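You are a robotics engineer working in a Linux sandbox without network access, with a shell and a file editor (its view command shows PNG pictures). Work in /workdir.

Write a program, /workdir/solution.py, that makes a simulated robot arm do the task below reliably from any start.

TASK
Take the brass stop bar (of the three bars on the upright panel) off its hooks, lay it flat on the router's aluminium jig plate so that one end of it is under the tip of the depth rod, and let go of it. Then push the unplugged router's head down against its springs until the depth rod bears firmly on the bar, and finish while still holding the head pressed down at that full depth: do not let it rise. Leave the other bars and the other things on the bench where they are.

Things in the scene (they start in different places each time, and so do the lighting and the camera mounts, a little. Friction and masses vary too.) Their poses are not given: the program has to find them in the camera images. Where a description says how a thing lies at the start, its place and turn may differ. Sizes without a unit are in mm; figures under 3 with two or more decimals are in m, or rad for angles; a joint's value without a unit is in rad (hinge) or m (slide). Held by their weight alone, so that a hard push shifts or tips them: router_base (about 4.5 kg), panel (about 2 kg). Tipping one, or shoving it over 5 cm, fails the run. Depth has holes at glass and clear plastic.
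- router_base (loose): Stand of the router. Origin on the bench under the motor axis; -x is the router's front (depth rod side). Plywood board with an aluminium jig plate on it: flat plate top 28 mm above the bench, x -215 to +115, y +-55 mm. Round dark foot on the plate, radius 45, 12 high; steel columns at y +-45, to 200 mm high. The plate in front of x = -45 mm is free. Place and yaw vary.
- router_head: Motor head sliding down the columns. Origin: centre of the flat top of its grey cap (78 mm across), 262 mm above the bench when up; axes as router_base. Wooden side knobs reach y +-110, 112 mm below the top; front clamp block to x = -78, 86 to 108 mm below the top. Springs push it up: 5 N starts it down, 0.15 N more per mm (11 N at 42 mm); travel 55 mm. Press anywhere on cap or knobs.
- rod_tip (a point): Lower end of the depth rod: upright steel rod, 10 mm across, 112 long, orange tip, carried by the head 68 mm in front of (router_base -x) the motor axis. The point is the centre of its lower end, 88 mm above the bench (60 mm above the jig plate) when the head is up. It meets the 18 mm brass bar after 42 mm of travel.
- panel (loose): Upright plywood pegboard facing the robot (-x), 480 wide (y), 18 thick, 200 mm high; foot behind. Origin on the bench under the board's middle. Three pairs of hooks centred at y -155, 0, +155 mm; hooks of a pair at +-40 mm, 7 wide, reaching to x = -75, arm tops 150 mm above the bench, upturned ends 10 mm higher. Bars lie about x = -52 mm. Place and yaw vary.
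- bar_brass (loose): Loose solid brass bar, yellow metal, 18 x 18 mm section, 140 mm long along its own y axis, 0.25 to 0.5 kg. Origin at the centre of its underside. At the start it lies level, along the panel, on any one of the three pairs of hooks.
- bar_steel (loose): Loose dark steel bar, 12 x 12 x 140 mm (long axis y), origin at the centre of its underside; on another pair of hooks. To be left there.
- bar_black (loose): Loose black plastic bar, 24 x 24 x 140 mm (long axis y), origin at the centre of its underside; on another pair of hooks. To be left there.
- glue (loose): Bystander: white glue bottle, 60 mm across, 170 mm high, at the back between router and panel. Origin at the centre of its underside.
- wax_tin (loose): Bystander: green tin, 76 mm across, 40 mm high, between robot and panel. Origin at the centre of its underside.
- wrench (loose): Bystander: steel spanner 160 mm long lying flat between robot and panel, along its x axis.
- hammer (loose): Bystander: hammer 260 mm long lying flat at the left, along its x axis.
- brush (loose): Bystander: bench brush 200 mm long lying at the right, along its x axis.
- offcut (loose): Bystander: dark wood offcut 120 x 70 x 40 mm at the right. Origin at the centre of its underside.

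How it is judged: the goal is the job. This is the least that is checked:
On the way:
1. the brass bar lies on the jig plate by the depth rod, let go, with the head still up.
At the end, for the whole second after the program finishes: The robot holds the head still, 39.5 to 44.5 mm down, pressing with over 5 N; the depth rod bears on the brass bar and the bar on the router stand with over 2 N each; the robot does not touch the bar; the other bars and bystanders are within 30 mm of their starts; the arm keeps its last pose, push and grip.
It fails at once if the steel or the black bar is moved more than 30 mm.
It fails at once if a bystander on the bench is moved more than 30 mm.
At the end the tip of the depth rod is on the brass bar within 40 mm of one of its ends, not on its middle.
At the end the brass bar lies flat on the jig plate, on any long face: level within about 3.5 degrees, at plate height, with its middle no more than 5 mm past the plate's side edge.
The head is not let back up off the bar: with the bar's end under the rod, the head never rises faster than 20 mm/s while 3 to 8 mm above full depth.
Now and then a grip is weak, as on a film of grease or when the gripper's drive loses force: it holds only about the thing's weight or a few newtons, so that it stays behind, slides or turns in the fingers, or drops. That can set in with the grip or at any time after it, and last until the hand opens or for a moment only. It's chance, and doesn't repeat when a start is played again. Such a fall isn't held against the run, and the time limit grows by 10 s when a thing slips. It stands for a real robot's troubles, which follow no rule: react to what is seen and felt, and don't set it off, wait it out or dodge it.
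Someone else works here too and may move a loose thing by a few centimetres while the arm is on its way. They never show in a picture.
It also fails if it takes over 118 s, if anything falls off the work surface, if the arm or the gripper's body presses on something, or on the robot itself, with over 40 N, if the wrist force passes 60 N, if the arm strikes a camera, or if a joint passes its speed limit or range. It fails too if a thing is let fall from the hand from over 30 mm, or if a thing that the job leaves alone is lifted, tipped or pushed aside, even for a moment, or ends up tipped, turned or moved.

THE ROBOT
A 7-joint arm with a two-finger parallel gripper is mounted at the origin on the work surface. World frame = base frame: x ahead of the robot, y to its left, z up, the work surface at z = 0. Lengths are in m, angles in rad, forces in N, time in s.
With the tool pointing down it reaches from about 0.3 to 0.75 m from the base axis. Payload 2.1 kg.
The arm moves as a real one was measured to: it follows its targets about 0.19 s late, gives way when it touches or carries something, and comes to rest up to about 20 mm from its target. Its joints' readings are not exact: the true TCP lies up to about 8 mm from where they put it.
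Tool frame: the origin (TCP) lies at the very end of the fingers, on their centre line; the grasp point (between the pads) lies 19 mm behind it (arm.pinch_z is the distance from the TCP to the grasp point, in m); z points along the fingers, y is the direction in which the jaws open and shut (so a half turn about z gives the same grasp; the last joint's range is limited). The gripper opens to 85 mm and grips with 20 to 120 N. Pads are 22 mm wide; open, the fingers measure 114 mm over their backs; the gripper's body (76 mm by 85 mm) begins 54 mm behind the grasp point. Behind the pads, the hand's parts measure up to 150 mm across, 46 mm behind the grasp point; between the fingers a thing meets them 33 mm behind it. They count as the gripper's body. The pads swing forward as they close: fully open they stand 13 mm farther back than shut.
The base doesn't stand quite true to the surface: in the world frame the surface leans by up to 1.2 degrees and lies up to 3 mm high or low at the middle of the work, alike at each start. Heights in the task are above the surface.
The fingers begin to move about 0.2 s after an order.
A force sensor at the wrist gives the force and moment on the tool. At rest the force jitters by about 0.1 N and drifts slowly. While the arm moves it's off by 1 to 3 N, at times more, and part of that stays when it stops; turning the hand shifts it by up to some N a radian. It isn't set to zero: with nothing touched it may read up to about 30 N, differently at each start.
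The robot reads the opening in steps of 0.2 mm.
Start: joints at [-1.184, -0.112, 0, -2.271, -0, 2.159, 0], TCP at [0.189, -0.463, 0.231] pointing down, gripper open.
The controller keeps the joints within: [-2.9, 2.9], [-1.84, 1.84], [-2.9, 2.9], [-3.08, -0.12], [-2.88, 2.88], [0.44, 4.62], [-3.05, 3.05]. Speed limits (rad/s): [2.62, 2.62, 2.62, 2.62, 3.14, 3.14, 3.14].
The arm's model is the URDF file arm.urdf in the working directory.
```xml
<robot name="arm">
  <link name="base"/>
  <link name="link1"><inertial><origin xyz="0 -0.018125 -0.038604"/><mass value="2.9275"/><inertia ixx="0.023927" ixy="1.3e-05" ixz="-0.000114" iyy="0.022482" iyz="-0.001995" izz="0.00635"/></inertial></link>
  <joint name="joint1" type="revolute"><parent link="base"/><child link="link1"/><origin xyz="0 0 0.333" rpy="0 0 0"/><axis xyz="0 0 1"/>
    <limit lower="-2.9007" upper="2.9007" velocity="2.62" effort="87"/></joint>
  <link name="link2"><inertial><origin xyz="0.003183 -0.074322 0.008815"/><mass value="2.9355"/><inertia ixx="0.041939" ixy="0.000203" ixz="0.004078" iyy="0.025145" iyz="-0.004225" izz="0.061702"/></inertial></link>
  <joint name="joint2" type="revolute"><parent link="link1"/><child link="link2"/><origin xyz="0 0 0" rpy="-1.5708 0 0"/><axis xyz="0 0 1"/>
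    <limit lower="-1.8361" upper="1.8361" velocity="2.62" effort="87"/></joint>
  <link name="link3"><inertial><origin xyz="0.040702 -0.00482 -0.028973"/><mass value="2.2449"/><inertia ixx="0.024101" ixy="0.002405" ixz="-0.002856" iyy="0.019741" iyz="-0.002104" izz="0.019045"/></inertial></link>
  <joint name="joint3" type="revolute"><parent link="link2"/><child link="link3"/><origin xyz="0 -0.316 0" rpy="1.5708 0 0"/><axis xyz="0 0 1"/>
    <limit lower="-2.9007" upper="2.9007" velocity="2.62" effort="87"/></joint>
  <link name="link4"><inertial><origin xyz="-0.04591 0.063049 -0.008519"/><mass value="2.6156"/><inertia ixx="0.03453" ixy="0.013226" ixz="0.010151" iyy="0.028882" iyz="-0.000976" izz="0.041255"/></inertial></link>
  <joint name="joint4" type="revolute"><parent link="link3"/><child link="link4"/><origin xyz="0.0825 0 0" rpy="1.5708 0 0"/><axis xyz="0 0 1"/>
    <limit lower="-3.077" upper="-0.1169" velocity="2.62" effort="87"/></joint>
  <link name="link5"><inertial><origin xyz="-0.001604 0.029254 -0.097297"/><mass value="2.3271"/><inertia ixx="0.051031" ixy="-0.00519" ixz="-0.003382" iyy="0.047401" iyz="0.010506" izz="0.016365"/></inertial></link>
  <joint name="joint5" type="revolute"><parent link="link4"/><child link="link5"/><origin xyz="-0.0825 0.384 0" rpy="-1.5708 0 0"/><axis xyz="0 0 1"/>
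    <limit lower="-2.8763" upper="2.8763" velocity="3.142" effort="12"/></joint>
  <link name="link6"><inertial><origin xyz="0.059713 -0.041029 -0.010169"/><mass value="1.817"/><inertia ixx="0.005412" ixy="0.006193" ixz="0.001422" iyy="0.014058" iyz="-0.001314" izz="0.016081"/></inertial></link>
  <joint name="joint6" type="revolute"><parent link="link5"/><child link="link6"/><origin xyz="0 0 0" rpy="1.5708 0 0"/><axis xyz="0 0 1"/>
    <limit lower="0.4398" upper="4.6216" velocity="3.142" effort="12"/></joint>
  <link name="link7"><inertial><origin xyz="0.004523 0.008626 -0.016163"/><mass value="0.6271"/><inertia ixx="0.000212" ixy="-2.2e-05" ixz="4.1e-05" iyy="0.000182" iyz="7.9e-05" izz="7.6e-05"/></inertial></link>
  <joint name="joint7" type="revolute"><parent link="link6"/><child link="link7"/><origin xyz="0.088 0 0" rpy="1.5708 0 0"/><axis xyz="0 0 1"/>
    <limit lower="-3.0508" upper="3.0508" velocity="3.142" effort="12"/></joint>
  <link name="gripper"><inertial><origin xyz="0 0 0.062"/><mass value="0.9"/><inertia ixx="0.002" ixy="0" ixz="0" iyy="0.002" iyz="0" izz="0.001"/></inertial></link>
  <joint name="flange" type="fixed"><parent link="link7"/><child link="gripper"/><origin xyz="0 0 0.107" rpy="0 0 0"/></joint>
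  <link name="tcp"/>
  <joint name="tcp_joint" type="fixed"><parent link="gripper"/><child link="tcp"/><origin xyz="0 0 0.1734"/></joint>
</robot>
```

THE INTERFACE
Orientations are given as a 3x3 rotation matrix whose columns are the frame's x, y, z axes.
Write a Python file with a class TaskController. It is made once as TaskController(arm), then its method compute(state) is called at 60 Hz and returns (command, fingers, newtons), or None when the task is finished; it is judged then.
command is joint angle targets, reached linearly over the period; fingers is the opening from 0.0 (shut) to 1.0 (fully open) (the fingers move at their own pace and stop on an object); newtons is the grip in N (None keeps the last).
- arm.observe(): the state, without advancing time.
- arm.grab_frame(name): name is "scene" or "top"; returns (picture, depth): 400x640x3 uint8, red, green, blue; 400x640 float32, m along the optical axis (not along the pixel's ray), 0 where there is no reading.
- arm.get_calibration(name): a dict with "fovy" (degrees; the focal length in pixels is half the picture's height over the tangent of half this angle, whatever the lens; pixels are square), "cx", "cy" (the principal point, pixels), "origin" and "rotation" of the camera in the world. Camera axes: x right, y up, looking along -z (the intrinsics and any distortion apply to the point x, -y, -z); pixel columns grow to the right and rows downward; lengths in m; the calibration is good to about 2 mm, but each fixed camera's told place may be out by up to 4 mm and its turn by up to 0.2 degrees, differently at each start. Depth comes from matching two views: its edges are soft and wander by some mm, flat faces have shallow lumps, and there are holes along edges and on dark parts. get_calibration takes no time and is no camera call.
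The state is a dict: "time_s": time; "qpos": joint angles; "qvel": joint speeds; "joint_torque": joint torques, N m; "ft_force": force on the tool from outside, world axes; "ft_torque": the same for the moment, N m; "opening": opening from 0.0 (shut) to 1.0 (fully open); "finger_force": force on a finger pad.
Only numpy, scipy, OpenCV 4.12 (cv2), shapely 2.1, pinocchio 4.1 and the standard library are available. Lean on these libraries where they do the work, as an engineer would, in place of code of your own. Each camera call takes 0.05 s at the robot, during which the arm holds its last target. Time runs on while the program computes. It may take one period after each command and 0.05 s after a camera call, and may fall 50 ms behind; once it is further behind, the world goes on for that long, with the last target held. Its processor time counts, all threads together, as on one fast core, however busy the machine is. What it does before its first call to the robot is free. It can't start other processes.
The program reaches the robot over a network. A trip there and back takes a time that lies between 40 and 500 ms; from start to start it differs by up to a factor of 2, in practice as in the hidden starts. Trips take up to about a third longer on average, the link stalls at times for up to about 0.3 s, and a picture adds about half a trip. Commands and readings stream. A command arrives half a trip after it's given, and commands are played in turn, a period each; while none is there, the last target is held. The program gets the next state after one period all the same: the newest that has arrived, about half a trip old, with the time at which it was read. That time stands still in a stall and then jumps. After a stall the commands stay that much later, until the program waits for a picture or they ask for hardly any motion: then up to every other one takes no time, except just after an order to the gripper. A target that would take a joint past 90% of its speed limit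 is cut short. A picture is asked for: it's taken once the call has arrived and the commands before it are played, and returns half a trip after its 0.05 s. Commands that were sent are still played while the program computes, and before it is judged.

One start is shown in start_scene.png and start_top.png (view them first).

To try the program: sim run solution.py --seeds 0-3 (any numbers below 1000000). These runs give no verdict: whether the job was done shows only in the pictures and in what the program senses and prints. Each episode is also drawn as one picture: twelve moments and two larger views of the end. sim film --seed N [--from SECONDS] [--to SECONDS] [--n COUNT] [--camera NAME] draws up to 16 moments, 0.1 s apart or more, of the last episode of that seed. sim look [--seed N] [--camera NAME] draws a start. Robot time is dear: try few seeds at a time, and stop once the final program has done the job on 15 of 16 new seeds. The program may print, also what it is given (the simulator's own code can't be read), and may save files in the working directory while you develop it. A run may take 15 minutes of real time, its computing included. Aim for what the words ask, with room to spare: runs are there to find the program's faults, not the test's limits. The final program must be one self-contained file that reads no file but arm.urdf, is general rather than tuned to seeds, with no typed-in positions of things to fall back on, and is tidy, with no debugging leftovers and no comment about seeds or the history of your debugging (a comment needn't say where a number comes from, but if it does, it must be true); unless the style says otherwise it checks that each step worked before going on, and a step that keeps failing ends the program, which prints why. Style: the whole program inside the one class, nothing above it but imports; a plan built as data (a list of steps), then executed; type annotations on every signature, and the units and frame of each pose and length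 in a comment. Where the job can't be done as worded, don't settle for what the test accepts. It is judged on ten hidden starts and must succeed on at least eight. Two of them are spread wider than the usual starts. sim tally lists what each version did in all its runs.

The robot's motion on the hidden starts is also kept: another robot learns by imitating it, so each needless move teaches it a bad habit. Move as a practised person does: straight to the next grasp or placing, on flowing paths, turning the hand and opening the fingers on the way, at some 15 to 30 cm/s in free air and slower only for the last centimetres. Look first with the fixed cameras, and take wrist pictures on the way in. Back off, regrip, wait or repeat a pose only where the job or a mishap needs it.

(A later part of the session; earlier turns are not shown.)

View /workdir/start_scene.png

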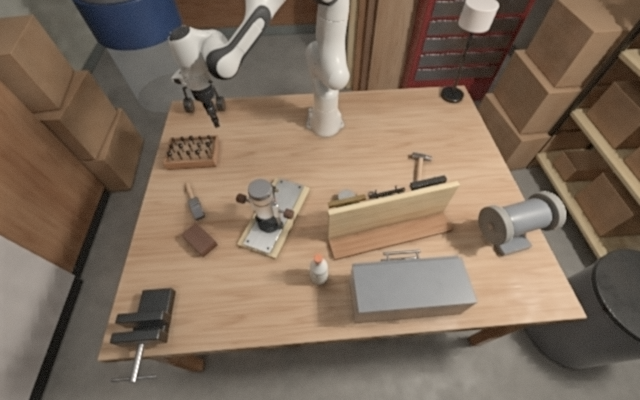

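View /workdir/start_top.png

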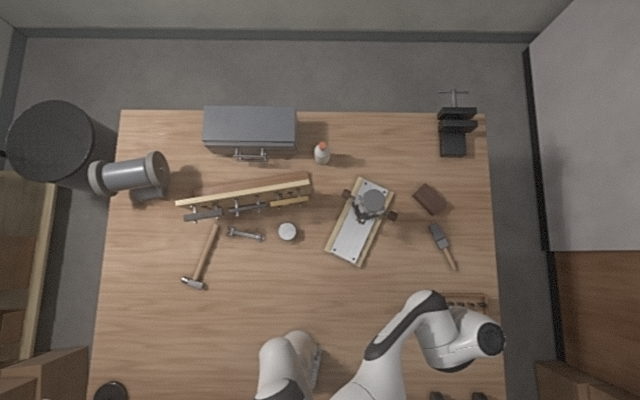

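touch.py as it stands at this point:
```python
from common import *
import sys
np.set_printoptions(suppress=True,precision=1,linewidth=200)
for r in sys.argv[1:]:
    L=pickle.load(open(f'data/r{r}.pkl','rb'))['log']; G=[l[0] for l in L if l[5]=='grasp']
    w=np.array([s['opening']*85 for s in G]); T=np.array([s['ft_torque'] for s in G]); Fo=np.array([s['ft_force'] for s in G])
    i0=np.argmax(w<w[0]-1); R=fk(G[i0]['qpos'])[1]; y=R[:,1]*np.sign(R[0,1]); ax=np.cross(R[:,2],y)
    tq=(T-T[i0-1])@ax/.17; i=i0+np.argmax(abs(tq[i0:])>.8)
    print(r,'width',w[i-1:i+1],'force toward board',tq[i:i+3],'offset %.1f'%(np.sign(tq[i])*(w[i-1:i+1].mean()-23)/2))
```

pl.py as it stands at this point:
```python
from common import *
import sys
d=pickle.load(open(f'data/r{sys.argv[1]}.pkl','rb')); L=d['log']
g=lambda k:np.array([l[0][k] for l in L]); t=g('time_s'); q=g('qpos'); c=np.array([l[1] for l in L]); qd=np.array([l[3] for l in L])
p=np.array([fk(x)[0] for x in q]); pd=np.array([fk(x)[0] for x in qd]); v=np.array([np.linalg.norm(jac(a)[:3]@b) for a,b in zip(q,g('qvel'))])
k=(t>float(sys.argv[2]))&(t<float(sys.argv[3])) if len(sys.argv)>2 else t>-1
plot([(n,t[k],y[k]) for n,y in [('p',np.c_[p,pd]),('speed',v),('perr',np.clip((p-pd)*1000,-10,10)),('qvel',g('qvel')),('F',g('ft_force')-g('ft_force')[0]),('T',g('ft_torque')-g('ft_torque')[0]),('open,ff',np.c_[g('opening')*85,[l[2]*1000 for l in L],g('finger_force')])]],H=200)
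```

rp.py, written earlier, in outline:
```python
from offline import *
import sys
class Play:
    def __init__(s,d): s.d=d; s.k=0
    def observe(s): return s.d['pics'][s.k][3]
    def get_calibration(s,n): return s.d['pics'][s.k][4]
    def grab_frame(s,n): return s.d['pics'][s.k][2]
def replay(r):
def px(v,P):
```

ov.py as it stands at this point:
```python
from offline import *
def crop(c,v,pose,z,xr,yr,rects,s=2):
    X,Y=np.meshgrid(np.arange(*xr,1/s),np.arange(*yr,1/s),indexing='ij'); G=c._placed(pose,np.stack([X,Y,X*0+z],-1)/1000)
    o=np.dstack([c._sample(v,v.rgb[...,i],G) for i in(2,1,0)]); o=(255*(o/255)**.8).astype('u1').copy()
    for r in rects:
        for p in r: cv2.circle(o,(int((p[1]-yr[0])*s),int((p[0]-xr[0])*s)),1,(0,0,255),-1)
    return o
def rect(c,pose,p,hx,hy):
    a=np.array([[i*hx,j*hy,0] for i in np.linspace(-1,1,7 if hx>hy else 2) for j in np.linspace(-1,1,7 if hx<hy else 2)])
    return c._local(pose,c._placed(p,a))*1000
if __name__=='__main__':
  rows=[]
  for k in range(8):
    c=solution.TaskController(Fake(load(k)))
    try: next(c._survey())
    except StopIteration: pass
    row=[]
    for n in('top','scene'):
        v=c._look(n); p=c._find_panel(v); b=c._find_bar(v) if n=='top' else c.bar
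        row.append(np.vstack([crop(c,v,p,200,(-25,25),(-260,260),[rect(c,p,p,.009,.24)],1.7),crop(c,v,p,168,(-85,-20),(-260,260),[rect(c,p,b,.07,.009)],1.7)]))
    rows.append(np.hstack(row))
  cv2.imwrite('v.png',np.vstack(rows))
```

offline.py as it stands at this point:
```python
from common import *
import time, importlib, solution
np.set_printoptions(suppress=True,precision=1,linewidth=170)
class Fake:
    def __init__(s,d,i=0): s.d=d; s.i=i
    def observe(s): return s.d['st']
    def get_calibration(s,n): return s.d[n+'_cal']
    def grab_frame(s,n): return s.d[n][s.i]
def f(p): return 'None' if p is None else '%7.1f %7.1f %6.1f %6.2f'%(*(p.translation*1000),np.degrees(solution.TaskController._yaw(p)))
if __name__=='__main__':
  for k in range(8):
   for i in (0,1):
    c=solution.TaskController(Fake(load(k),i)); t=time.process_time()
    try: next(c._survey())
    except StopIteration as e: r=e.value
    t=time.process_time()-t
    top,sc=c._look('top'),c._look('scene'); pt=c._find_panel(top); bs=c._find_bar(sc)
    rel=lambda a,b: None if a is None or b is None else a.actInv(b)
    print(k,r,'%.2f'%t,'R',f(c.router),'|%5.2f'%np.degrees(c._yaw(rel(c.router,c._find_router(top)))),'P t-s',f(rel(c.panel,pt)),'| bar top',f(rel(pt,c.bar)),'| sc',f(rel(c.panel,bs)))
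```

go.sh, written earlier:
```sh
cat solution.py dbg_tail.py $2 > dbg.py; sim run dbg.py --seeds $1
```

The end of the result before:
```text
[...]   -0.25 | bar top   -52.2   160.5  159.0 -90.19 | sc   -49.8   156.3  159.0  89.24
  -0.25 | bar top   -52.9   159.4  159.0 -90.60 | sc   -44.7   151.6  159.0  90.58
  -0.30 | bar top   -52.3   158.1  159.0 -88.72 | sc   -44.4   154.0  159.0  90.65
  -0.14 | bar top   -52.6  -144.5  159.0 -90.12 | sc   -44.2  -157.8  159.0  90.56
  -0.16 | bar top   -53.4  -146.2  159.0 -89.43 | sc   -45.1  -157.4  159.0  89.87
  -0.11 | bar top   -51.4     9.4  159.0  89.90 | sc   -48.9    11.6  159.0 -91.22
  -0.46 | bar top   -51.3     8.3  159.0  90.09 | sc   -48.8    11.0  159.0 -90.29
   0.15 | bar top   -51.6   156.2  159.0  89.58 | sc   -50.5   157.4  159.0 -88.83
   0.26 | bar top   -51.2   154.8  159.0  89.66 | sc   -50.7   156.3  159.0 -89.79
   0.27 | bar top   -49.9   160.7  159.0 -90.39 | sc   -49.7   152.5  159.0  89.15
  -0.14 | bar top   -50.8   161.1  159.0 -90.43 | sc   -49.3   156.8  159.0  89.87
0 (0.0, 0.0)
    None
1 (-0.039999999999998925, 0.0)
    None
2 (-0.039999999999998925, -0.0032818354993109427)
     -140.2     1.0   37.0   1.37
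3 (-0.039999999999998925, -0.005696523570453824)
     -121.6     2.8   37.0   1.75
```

```bash
cd /workdir; sh go.sh 2-2; sh go.sh 4-8
```

```text
seed 2: ran (21.28 s, 0.37 s of it while the program computed)
  peaks (forces smoothed over 0.04 s; joint_speed as a share of its limit): {'wrist_N': 21.62, 'joint_speed': 0.36}; upsets: ['router_base was moved 19 mm at 11.1 s']
  printed:
    0.6 survey: R[503.7 -261.5 0.0 | [  0.   0. -32.]] P[561.6 167.2 0.0 | [  0.    0.  -29.9]] B[597.8 322.9 159.0 | [   0.     0.  -120.2]]
       rest err [-0.3  0.5 -0.3] hand [-3.5  3.5 -3.5]
        seen [-49.1 155.6 159.0 | [ 0.  -0.  90.1]]
    5.1 reach: bar on panel [-46.2 155.6 159.0 | [ 0.  -0.  89.7]]
    6.8 grasp: err [0.6 0.2 1. ] w 18.8 ff 69 hold [1.5 0.0 -6.9 | [-180.    -8.1    0. ]] dF [-0.1  0.2  0.3]
       rest err [ 0.7 -0.2  1.1] hand [-3.8  5.5 -4.4]
        router moved [2.3 -0.1 0.0 | [ 0.  -0.   0.1]]
        in hand pitch -0.08 slid -4.1
    10.3 carry: w 18.8 hold [1.5 0.0 -6.9 | [-180.    -8.1    0. ]] dF [ 0.   0.  -3.7]
        router moved [18.6 1.9 0.0 | [ 0.  0. -0.]]
    12.3 lay: dF [-2.7  1.9  5.3] bar [-138.6 -1.8 39.9 | [ 0.  -0.2  0.1]]
    12.3 s, lay: the bar came down -19 mm along and -2 mm across from its place
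    13.9 lay: dF [-3.2  1.8  5.2] bar [-118.9 0.4 40.1 | [ 0.  -0.2  0.1]]
    14.4 let go: 
       rest err [ 0.8 -0.4 -0.6] hand [-3.1  4.4 -5.6]
        seen None
    17.2 go to cap: 
    19.8 press: tool [-0.7 0.2 39.5 | [0.1 0.1 0. ]] dF [-0.5  0.1 19.2]
    Done: the head is held down with the rod on the bar.
    saved 4
seed 2 drawn, picture: /workdir/pics/film_14_2.png
1 run
seed 4: ran (21.18 s, 0.26 s of it while the program computed)
  peaks (forces smoothed over 0.04 s; joint_speed as a share of its limit): {'wrist_N': 20.5, 'joint_speed': 0.49}
  printed:
    1.2 survey: R[569.6 -369.3 0.0 | [  0.    0.  -32.1]] P[524.8 175.3 0.0 | [  0.    0.  -14.6]] B[442.6 38.7 159.0 | [   0.     0.  -104.2]]
       rest err [ 0.3  0.9 -0.4] hand [-5.7  0.3  1.4]
        seen [-44.4 -157.3 159.0 | [ 0.  -0.  89.7]]
    5.3 reach: bar on panel [-45.0 -157.3 159.0 | [ 0.  -0.  90.4]]
    7.2 grasp: err [0.6 0.4 0.2] w 18.8 ff 69 hold [1.6 0.0 -7.6 | [-180.    -8.1    0. ]] dF [-1.1 -0.4  1.7]
       rest err [ 1.  -0.8  1.1] hand [-4.7  2.8  0.4]
        router moved [1.7 0.0 0.0 | [ 0.  0. -0.]]
        in hand pitch -0.04 slid -4.4
    10.5 carry: w 18.6 hold [1.6 0.0 -7.6 | [-180.    -8.1    0. ]] dF [ 0.   0.  -3.7]
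    12.8 lay: dF [-2.9  2.1  4.5] bar [-119.3 -1.7 40.2 | [ 0.  -0.2  0.4]]
    13.6 let go: 
       rest err [ 1.2  0.  -0.8] hand [-4.   0.4 -2.1]
        seen [-122.3 1.7 37.0 | [ 0.   0.  -0.6]]
    16.6 go to cap: 
    19.4 press: tool [0.8 -0.2 41.4 | [0.2 0.2 0.1]] dF [ 0.1 -0.  20.6]
    Done: the head is held down with the rod on the bar.
    saved 5
seed 5: ran (62.0 s, 0.79 s of it while the program computed)
  peaks (forces smoothed over 0.04 s; joint_speed as a share of its limit): {'wrist_N': 21.07, 'joint_speed': 0.46}
  printed:
    1.0 survey: R[667.9 -248.2 0.0 | [  0.    0.  -25.5]] P[622.8 163.9 0.0 | [ 0.  -0.   6.6]] B[575.5 162.3 159.0 | [ 0.  -0.  96.3]]
       rest err [-0.7  0.6 -0.9] hand [-2.7  0.1 -2. ]
        seen [-48.3 9.0 159.0 | [  0.    0.  -90.8]]
    5.5 reach: bar on panel [-47.1 9.0 159.0 | [ 0.  -0.  89.7]]
    7.4 grasp: err [0.4 0.6 0.9] w 18.6 ff 68 hold [1.6 0.0 -6.9 | [-180.    -8.1    0. ]] dF [ 0.3 -0.2 -0.1]
       rest err [ 0.  -0.3 -0.2] hand [-2.4  0.2 -2.8]
        in hand pitch -0.08 slid -15.2
    10.9 carry: w 18.6 hold [1.6 0.0 -6.9 | [-180.    -8.1    0. ]] dF [ 0.   0.  -3.7]
    10.9 s, carry: the bar has turned or slid in the fingers
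    16.5 put down: 
    18.4 survey: R[668.4 -248.5 0.0 | [  0.    0.  -25.7]] P[622.2 164.8 0.0 | [ 0.  -0.   6.7]] B[524.1 -178.4 37.0 | [  0.   -0.  154.6]]
       rest err [ 0.7 -0.1  0.2] hand [-3.2  0.2 -3.9]
        seen [-162.2 0.5 37.0 | [ 0.  -0.   1.4]]
    21.6 reach: bar on panel [-137.2 -328.7 37.0 | [  0.    0.  -31.9]]
    23.4 grasp: err [ 1.4 -0.5  0.9] w 16.0 ff 73 hold [2.3 0.0 -5.0 | [-180.    -8.1    0. ]] dF [-0.6  0.1  0. ]
       rest err [0.4 0.2 0.2] hand [-2.2 -0.2 -2.6]
        in hand pitch 0.04 slid 0.0
    25.5 carry: w 16.0 hold [2.3 0.0 -5.0 | [-180.    -8.1    0. ]] dF [ 0.   0.  -3.7]
        panel moved [-0.3 -5.1 0.0 | [ 0.  0. -0.]]
    27.6 lay: dF [-1.   0.4  2. ] bar [-118.8 -0.2 38.6 | [ 0.  -0.1  0.3]]
    28.4 let go: 
       rest err [ 0.9 -0.3 -0.8] hand [-0.3  0.8 -2.5]
        seen [-139.6 -1.1 37.0 | [ 0.  -0.   0.9]]
    31.3 go to cap: 
    31.3 s, go to cap: the bar does not lie under the rod
    33.9 stand aside: 
    36.0 survey: R[668.0 -248.2 0.0 | [  0.    0.  -25.6]] P[622.7 165.5 0.0 | [ 0.  -0.   6.6]] B[544.7 -189.7 37.0 | [  0.    0.  -24.7]]
       rest err [ 0.6 -0.3  0.2] hand [-2.3 -0.8 -3.6]
        seen [-121.5 -0.2 37.0 | [ 0.  -0.   0.1]]
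    39.3 reach: bar on panel [-117.9 -343.5 37.0 | [  0.    0.  -31.3]]
    41.1 grasp: err [ 1.3 -0.3  1.2] w 16.0 ff 73 hold [2.1 0.0 -4.7 | [-180.    -8.1    0. ]] dF [-0.4 -0.1  0.6]
       rest err [ 0.4  0.9 -0.4] hand [-3.   0.6 -3.1]
        in hand pitch 0.04 slid 13.8
    43.5 carry: w 16.0 hold [-11.6 0.0 -4.7 | [-180.    -8.1    0. ]] dF [ 0.   0.  -3.7]
    45.6 lay: dF [-0.6  0.3  1.5] bar [-118.6 0.2 37.6 | [ 0.  -0.2  0.1]]
    46.4 let go: 
       rest err [ 0.8 -0.2 -0.7] hand [-0.5  1.5 -1.8]
        seen [-136.2 -0.2 37.0 | [ 0.   0.  -0.2]]
    49.3 go to cap: 
    49.3 s, go to cap: the bar does not lie under the rod
    52.0 stand aside: 
    54.0 survey: R[667.8 -248.2 0.0 | [  0.    0.  -25.5]] P[622.8 165.2 0.0 | [ 0.  -0.   6.7]] B[562.3 -196.8 37.0 | [  0.   -0.  155.1]]
       rest err [ 0.6 -0.5 -0.6] hand [-1.1  0.8 -2.8]
        seen None
    57.5 go to cap: 
    60.3 press: tool [-4.8 -0.2 40.7 | [ 0.1 -0.1  0.1]] dF [-0.1 -0.  21.2]
    Done: the head is held down with the rod on the bar.
    saved 9
seed 6: ran (55.73 s, 0.66 s of it while the program computed)
  peaks (forces smoothed over 0.04 s; joint_speed as a share of its limit): {'wrist_N': 20.7, 'joint_speed': 0.43}
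  printed:
    0.9 survey: R[512.8 -339.1 0.0 | [  0.    0.  -22.9]] P[528.2 155.1 0.0 | [ 0.  -0.   9.5]] B[453.9 299.8 159.0 | [ 0.  -0.  99.2]]
       rest err [-0.4  0.5 -1. ] hand [ 1.9 -2.1  3. ]
        seen [-50.0 156.4 159.0 | [  0.    0.  -89.5]]
    5.7 reach: bar on panel [-49.4 156.4 159.0 | [ 0.  -0.  89.7]]
    7.5 grasp: err [0.2 0.9 0.6] w 18.6 ff 69 hold [1.9 0.0 -7.2 | [-180.    -8.1    0. ]] dF [ 0.2 -0.8  0.6]
       rest err [-0.1 -0.8 -1.1] hand [1.9 0.7 1.3]
        in hand pitch -0.08 slid -4.6
    11.5 carry: w 18.5 hold [1.9 0.0 -7.2 | [-180.    -8.1    0. ]] dF [ 0.   0.  -3.7]
    13.8 lay: dF [-1.   0.7  2.8] bar [-119.8 0.2 35.9 | [0.1 0.1 0. ]]
    14.5 let go: 
       rest err [ 1.   0.3 -0.7] hand [4.5 2.9 2.8]
        seen None
    17.6 go to cap: 
    25.9 press: tool [0.8 -0.0 -15.8 | [ 0.2 -0.  -0. ]] dF [ 0.  -0.3 -0.7]
    25.9 s, press: the head stood 42 mm down under 16 N: not on the bar
    28.3 stand aside: 
    30.1 survey: R[512.7 -338.7 0.0 | [  0.    0.  -22.9]] P[528.2 157.1 0.0 | [ 0.  -0.   9.4]] B[403.9 -288.4 37.0 | [  0.  -0. 158.]]
       rest err [ 0.6 -0.3 -0.6] hand [3.7 3.7 2.8]
        seen [-137.3 7.1 37.0 | [ 0.  -0.   3.2]]
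    33.3 go to cap: 
    33.3 s, go to cap: the bar does not lie under the rod
    35.8 stand aside: 
    37.8 survey: R[513.3 -338.8 0.0 | [  0.    0.  -22.9]] P[527.9 156.6 0.0 | [ 0.  -0.   9.6]] B[403.8 -287.9 37.0 | [  0.   -0.  158.6]]
       rest err [ 0.3 -0.9 -0.2] hand [1.8 0.8 1.2]
        seen None
    40.8 reach: bar on panel [-196.1 -416.8 37.0 | [  0.    0.  -30.9]]
    42.7 grasp: err [ 1.7 -0.9  1.1] w 16.0 ff 72 hold [-37.2 0.0 -4.8 | [-180.    -8.2    0. ]] dF [ 0.  -0.1  0.8]
       rest err [-1.   0.9 -2.5] hand [2.5 1.2 2.7]
        in hand pitch 0.12 slid -5.2
    45.1 carry: w 16.0 hold [-37.2 0.0 -4.8 | [-180.    -8.2    0. ]] dF [ 0.   0.  -3.7]
    47.3 lay: dF [-1.9  0.8  4.2] bar [-116.4 -0.9 40.8 | [-0.1 -0.6 -0.1]]
    48.2 let go: 
       rest err [ 1.2  0.2 -0.8] hand [4.5 2.6 2.7]
        seen None
    51.2 go to cap: 
    54.0 press: tool [-0.9 -0.3 41.9 | [ 0.2 -0.   0.1]] dF [-0.1  0.2 21. ]
    Done: the head is held down with the rod on the bar.
    saved 8
seed 7: ran (28.92 s, 0.47 s of it while the program computed)
  peaks (forces smoothed over 0.04 s; joint_speed as a share of its limit): {'wrist_N': 21.35, 'joint_speed': 0.44}
  printed:
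    0.9 survey: R[564.9 -312.7 0.0 | [  0.    0.  -27.4]] P[579.7 139.3 0.0 | [ 0.   0.  -8.4]] B[554.3 300.9 159.0 | [  0.   0. -99.]]
       rest err [-0.1  0.9 -0.3] hand [-3.5  1.   0.1]
        seen [-50.2 154.5 159.0 | [ 0.  -0.  89.8]]
    5.7 reach: bar on panel [-48.7 154.5 159.0 | [ 0.  -0.  89.4]]
    7.5 grasp: err [1.  0.2 1. ] w 18.6 ff 69 hold [1.4 0.0 -7.0 | [-180.    -8.1    0. ]] dF [ 0.1 -0.1  0.9]
       rest err [-0.4 -0.1 -1.2] hand [-4.8  4.2 -0.8]
        router moved [1.9 -0.1 0.0 | [ 0.  -0.   0.2]]
        in hand pitch -0.08 slid -2.9
    11.1 carry: w 18.6 hold [1.4 0.0 -7.0 | [-180.    -8.1    0. ]] dF [ 0.   0.  -3.7]
    13.4 lay: dF [-5.3  2.1  6.7] bar [-122.5 -1.4 39.8 | [0.  0.2 0.1]]
    14.1 let go: 
       rest err [ 1.1  0.1 -0.8] hand [-3.3  2.5 -1.5]
        seen [-137.4 -0.9 37.0 | [ 0.  -0.   2.1]]
    17.0 go to cap: 
    17.0 s, go to cap: the bar does not lie under the rod
    19.5 stand aside: 
    21.3 survey: R[564.7 -312.7 0.0 | [  0.    0.  -27.6]] P[580.5 143.4 0.0 | [ 0.   0.  -8.4]] B[454.1 -257.2 37.0 | [  0.   -0.  153.8]]
       rest err [ 0.7 -0.3 -0.6] hand [-4.1  2.5 -2. ]
        seen [-123.2 0.5 37.0 | [ 0.  -0.   0.8]]
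    24.5 go to cap: 
    27.3 press: tool [-0.6 0.0 40.0 | [0.1 0.1 0. ]] dF [-0.2  0.1 21.4]
    Done: the head is held down with the rod on the bar.
    saved 6
seed 8: ran (23.32 s, 0.33 s of it while the program computed)
  peaks (forces smoothed over 0.04 s; joint_speed as a share of its limit): {'wrist_N': 22.02, 'joint_speed': 0.42}; upsets: ['router_base was moved 16 mm at 12.2 s']
  printed:
    1.1 survey: R[580.2 -309.0 0.0 | [ 0.   0.  -9.7]] P[633.7 101.3 0.0 | [ 0.   0.  -6.6]] B[605.9 261.7 159.0 | [  0.    0.  -96.4]]
       rest err [-0.6  0.5 -0.6] hand [ 0.5  0.3 -5.6]
        seen [-50.5 155.5 159.0 | [ 0.  -0.  90.2]]
    5.8 reach: bar on panel [-46.2 155.5 159.0 | [ 0.  -0.  90.2]]
    7.6 grasp: err [-0.1  0.2  0.4] w 18.8 ff 69 hold [1.2 0.0 -7.2 | [-180.   -8.    0.]] dF [-0.9 -0.2  1.2]
       rest err [-0.2 -1.1 -0.4] hand [ 0.7  1.7 -3.5]
        in hand pitch -0.08 slid 1.7
    11.0 carry: w 18.8 hold [1.2 0.0 -7.2 | [-180.   -8.    0.]] dF [ 0.   0.  -3.7]
        router moved [7.5 14.9 0.0 | [ 0.  -0.   0.2]]
    13.3 lay: dF [-3.6  0.9  4.4] bar [-128.9 -14.7 40.1 | [ 0.1 -0.  -0.3]]
    13.3 s, lay: the bar came down -9 mm along and -15 mm across from its place
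        router moved [0.3 -2.7 0.0 | [ 0.   0.  -1.1]]
    15.1 lay: dF [-4.1  0.8  4.7] bar [-120.1 -0.1 40.1 | [ 0.  -0.1  1. ]]
    15.8 let go: 
       rest err [ 0.7  0.6 -0.7] hand [ 0.8  1.4 -3. ]
        router moved [-1.6 1.9 0.0 | [ 0.  -0.   0.8]]
        seen None
    18.8 go to cap: 
    21.7 press: tool [-0.2 -0.4 38.6 | [0.1 0.2 0.1]] dF [-0.4 -0.2 21.9]
    Done: the head is held down with the rod on the bar.
    saved 7
seed 4 drawn, picture: /workdir/pics/film_19_4.png
seed 5 drawn, picture: /workdir/pics/film_19_5.png
seed 6 drawn, picture: /workdir/pics/film_19_6.png
seed 7 drawn, picture: /workdir/pics/film_19_7.png
seed 8 drawn, picture: /workdir/pics/film_19_8.png
5 run
```

```bash
cd /workdir; python3 touch.py 4 5 6 7 8 9; python3 pl.py 8 17 27; cp v.png v2.png; python3 - <<'E'
from rp import *
from ov import crop
ims=[];im2=[]
for r in (8,9,6):
    for k,n,c,v,d in replay(r):
        st=d['log'][min(d['pics'][k][1]-1,len(d['log'])-1)][5]
        if k>1 and n=='top':
            im2.append(crop(c,v,c.router,46,(-240,0),(-40,40),[np.array([[x,y] for x in range(-190,-49,20) for y in(-9,9)])],2.2))
        if st=='carry' and n=='scene':
            T=c._tool_pose(c.state['qpos']); B=T*c._pose([0,0,-.005],0,-.14,np.pi)
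            ims.append(crop(c,v,B,9,(-20,110),(-40,40),[np.array([[x,y] for x in range(-10,71,20) for y in(-9,9)])],3))
            print(r,k,(c.base.translation-c.levelling['scene'].translation)*1000, B.actInv(v.camera.translation)*100)
a,b=np.hstack(ims),np.hstack(im2); W=max(a.shape[1],b.shape[1])
cv2.imwrite('v.png',np.vstack([np.pad(x,((0,0),(0,W-x.shape[1]),(0,0))) for x in(a,b)]))
E
```

View /workdir/v.png

View /workdir/v2.png

```text
4 width [23.3 19.9] force toward board [-1.  -1.5 -0.8] offset 0.7
5 width [24.6 22.1] force toward board [ 1.  -1.5 -0.1] offset 0.2
6 width [32.1 29.6] force toward board [6.4 0.5 0.3] offset 3.9
7 width [22.1 19.9] force toward board [-3.  -1.  -0.3] offset 1.0
8 width [28.3 25.8] force toward board [ 4.2 -0.3 -2. ] offset 2.0
9 width [28.3 25.8] force toward board [ 5.6  0.7 -1.5] offset 2.0
8 3 [1.9 0.7 1.3] [66.8 41.8 96.3]
8 12 [2.5 1.1 2.7] [70.  42.4 96.1]
9 3 [-2.4  0.2 -2.8] [55.1 31.1 96. ]
9 7 [-2.2 -0.2 -2.6] [54.7 33.3 95.5]
9 13 [-3.   0.6 -3.1] [54.8 31.1 95.8]
6 3 [-4.8  4.2 -0.8] [59.3 39.8 93.8]
```

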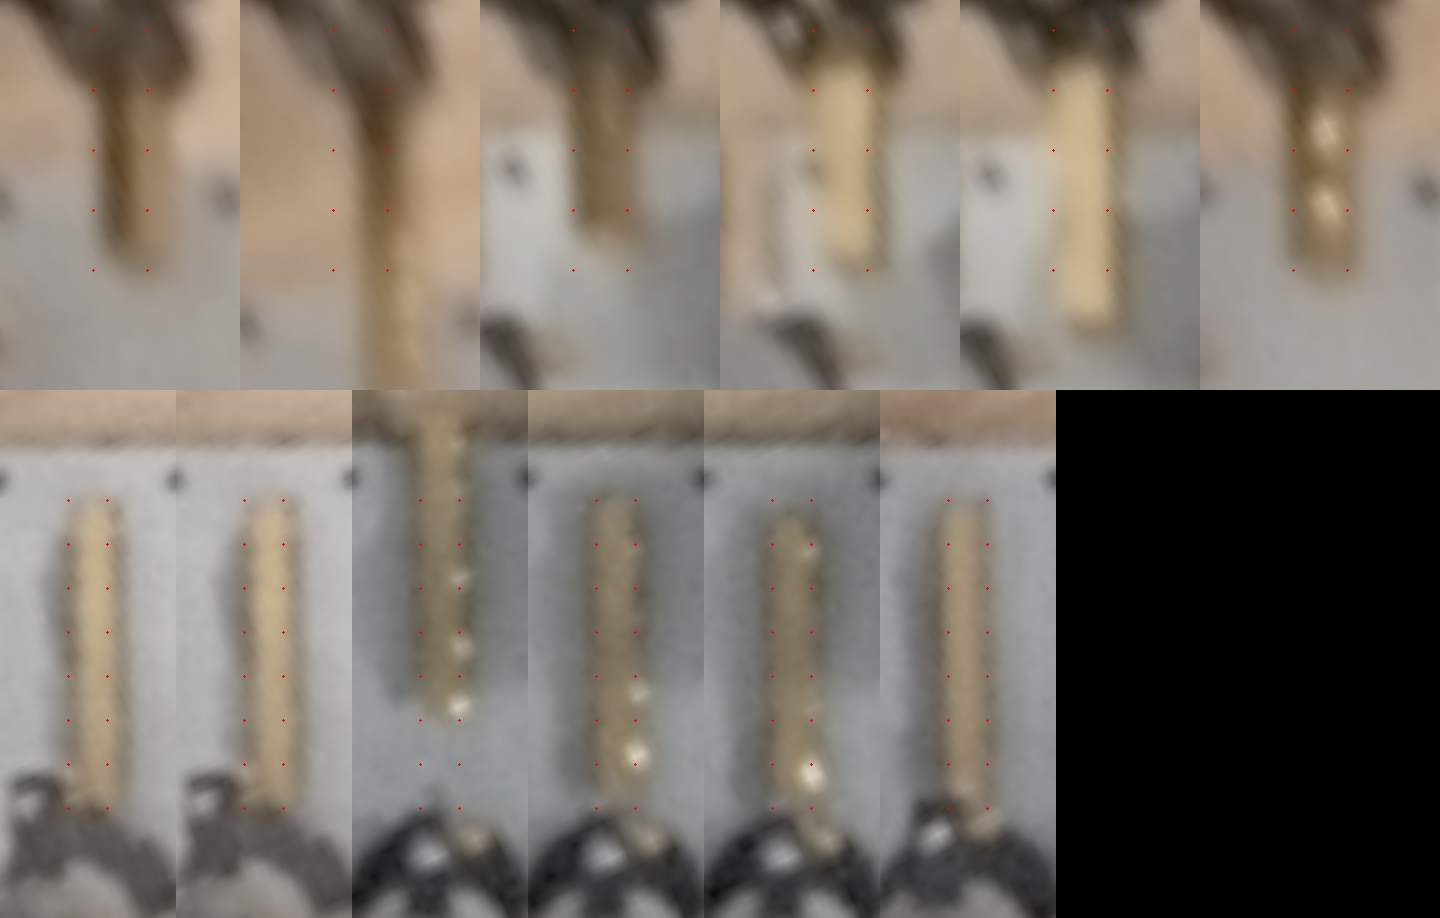

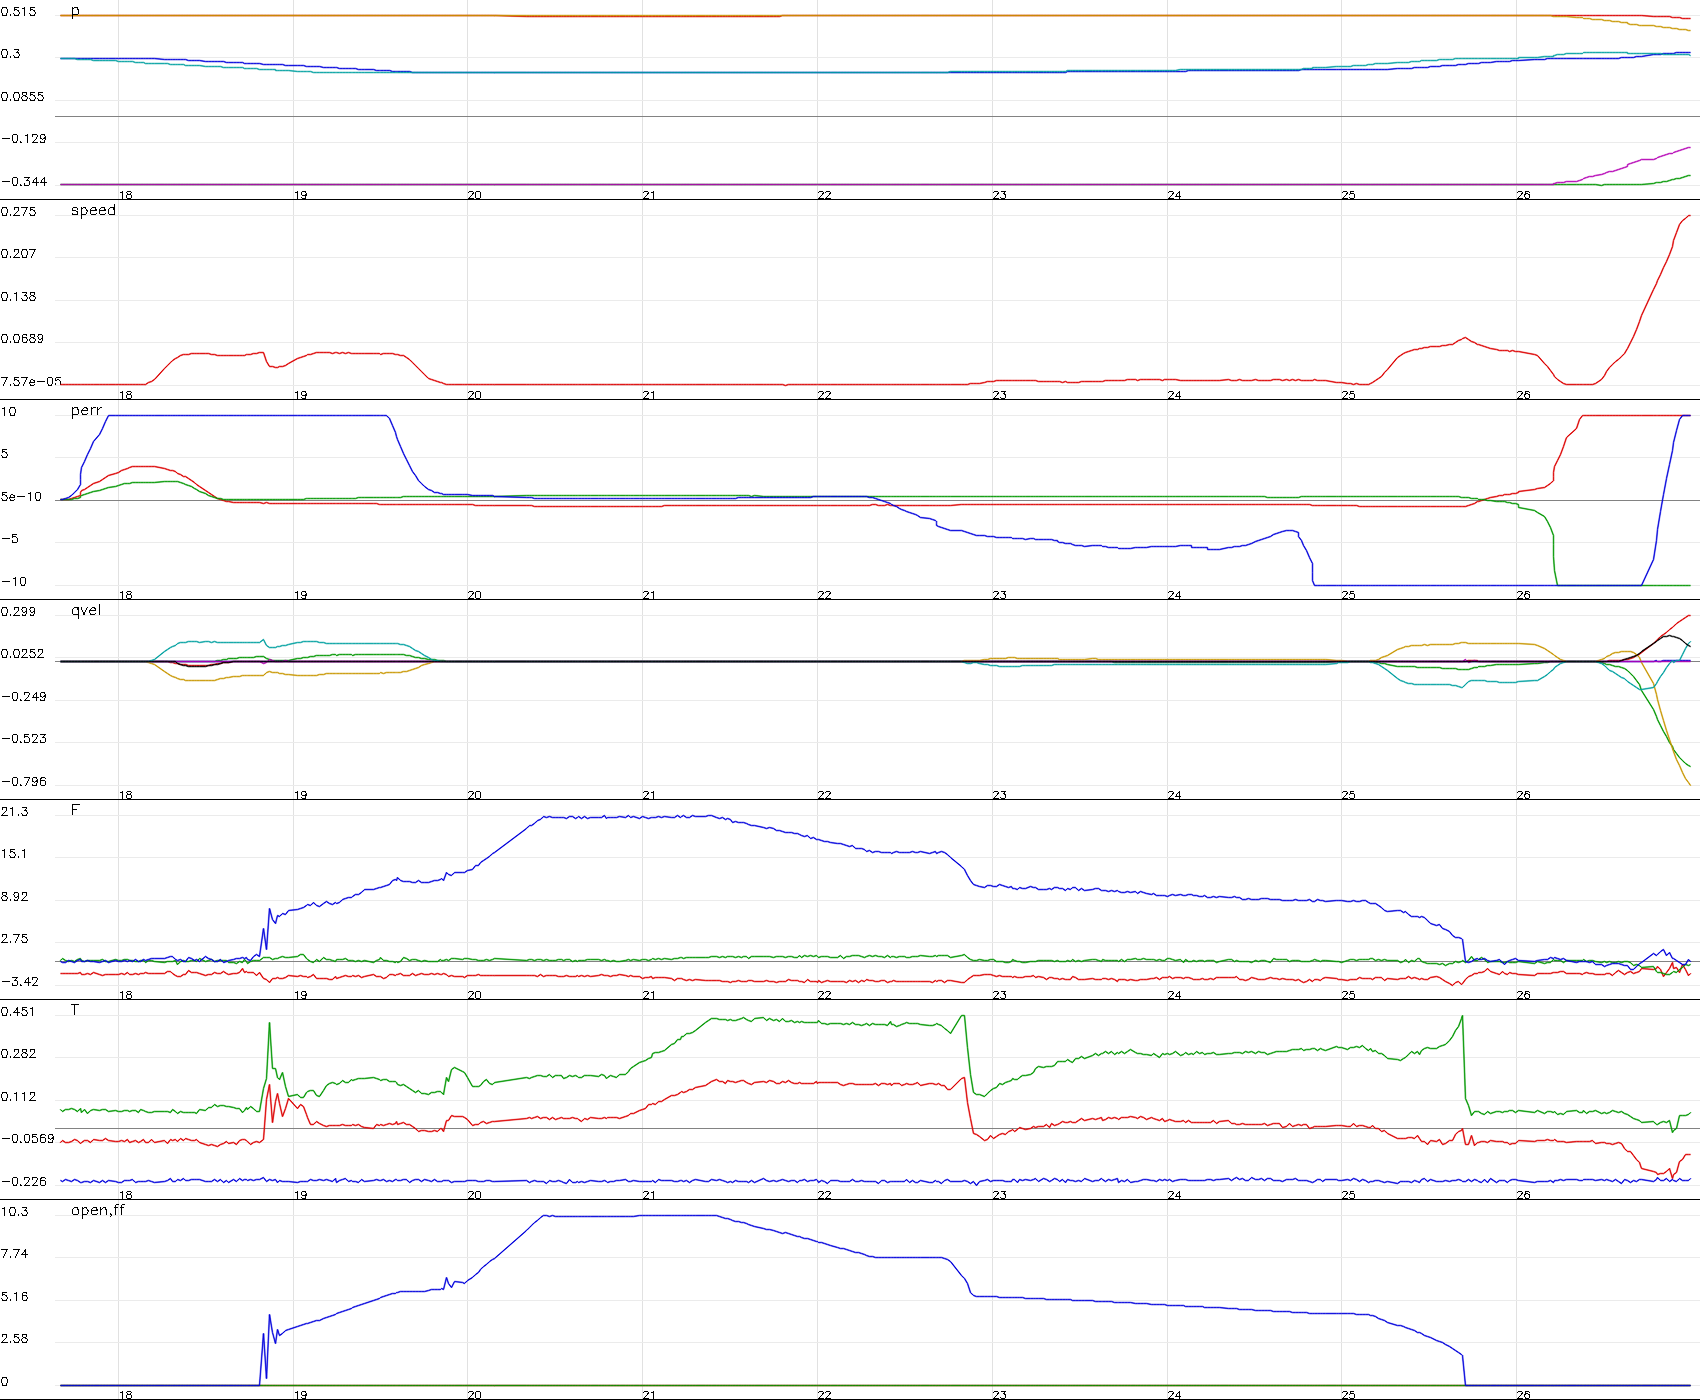

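```bash
cd /workdir; python3 - <<'E'
from offline import *
for n in('scene','top'):
 for k in range(8):
    c=solution.TaskController(Fake(load(k))); c._look('scene'); v=c._look(n); r=c._find_router(v); w=v.rgb[...,0]-v.rgb[...,2]; out=[]
    hid=cv2.dilate((v.points[...,2]>.04).astype('f4'),np.ones((11,11)))
    for P,N in(([[x,.055,.028] for x in np.arange(-.2,.1,.005)],[0,1,0]),([[x,-.055,.028] for x in np.arange(-.2,.1,.005)],[0,-1,0]),([[.115,y,.028] for y in np.arange(-.04,.04,.005)],[1,0,0]),([[-.215,y,.028] for y in np.arange(-.04,.04,.005)],[-1,0,0])):
        P=c._placed(r,np.array(P)); o,_=c._edge_offsets(v,w,P,np.tile(r.rotation@N,(len(P),1)),.012); g=c._sample(v,hid,P)==0
        out.append(np.median(o[g])*1000 if g.any() else np.nan)
    e=r.actInv(v.camera.translation); print(n,k,np.array(out),'width %+.1f length %+.1f'%(out[0]+out[1],out[2]+out[3]),'slant*10mm',e[1]/e[2]*10//.1/10,e[0]/e[2]*10//.1/10)
E
```

```text
scene 0 [2.3 0.4 1.3 0.5] width +2.7 length +1.8 slant*10mm 5.3 2.8
scene 1 [0.6 0.4 1.9 nan] width +1.0 length +nan slant*10mm 0.7 5.9
scene 2 [2.2 1.1 2.6 1.3] width +3.3 length +4.0 slant*10mm 4.5 4.2
scene 3 [1.7 1.8 1.5 0. ] width +3.5 length +1.6 slant*10mm 3.0 5.0
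scene 4 [2.2 1.3 2.2 1. ] width +3.6 length +3.2 slant*10mm 5.1 3.1
scene 5 [1.8 1.7 2.1 0.8] width +3.5 length +2.9 slant*10mm 3.0 3.3
scene 6 [2.  1.  2.2 0.3] width +2.9 length +2.4 slant*10mm 4.2 4.4
scene 7 [2.  1.9 2.6 0.9] width +4.0 length +3.5 slant*10mm 4.1 3.8
top 0 [1.  3.6 5.2 0.4] width +4.6 length +5.6 slant*10mm 1.3 -2.5
top 1 [0.9 1.1 0.9 3. ] width +2.0 length +3.9 slant*10mm 0.4 -1.1
top 2 [0.9 2.4 2.6 0.5] width +3.3 length +3.1 slant*10mm 0.8 -1.7
top 3 [0.9 3.2 2.4 0.8] width +4.1 length +3.2 slant*10mm 1.1 -1.6
top 4 [0.9 3.3 nan 0.5] width +4.2 length +nan slant*10mm 1.0 -2.5
top 5 [1.1 2.1 nan 0.7] width +3.2 length +nan slant*10mm 0.3 -2.7
top 6 [1.2 1.5 1.4 1.3] width +2.8 length +2.6 slant*10mm 1.4 -1.5
top 7 [1.  2.3 nan 0.5] width +3.3 length +nan slant*10mm 0.9 -2.2
```

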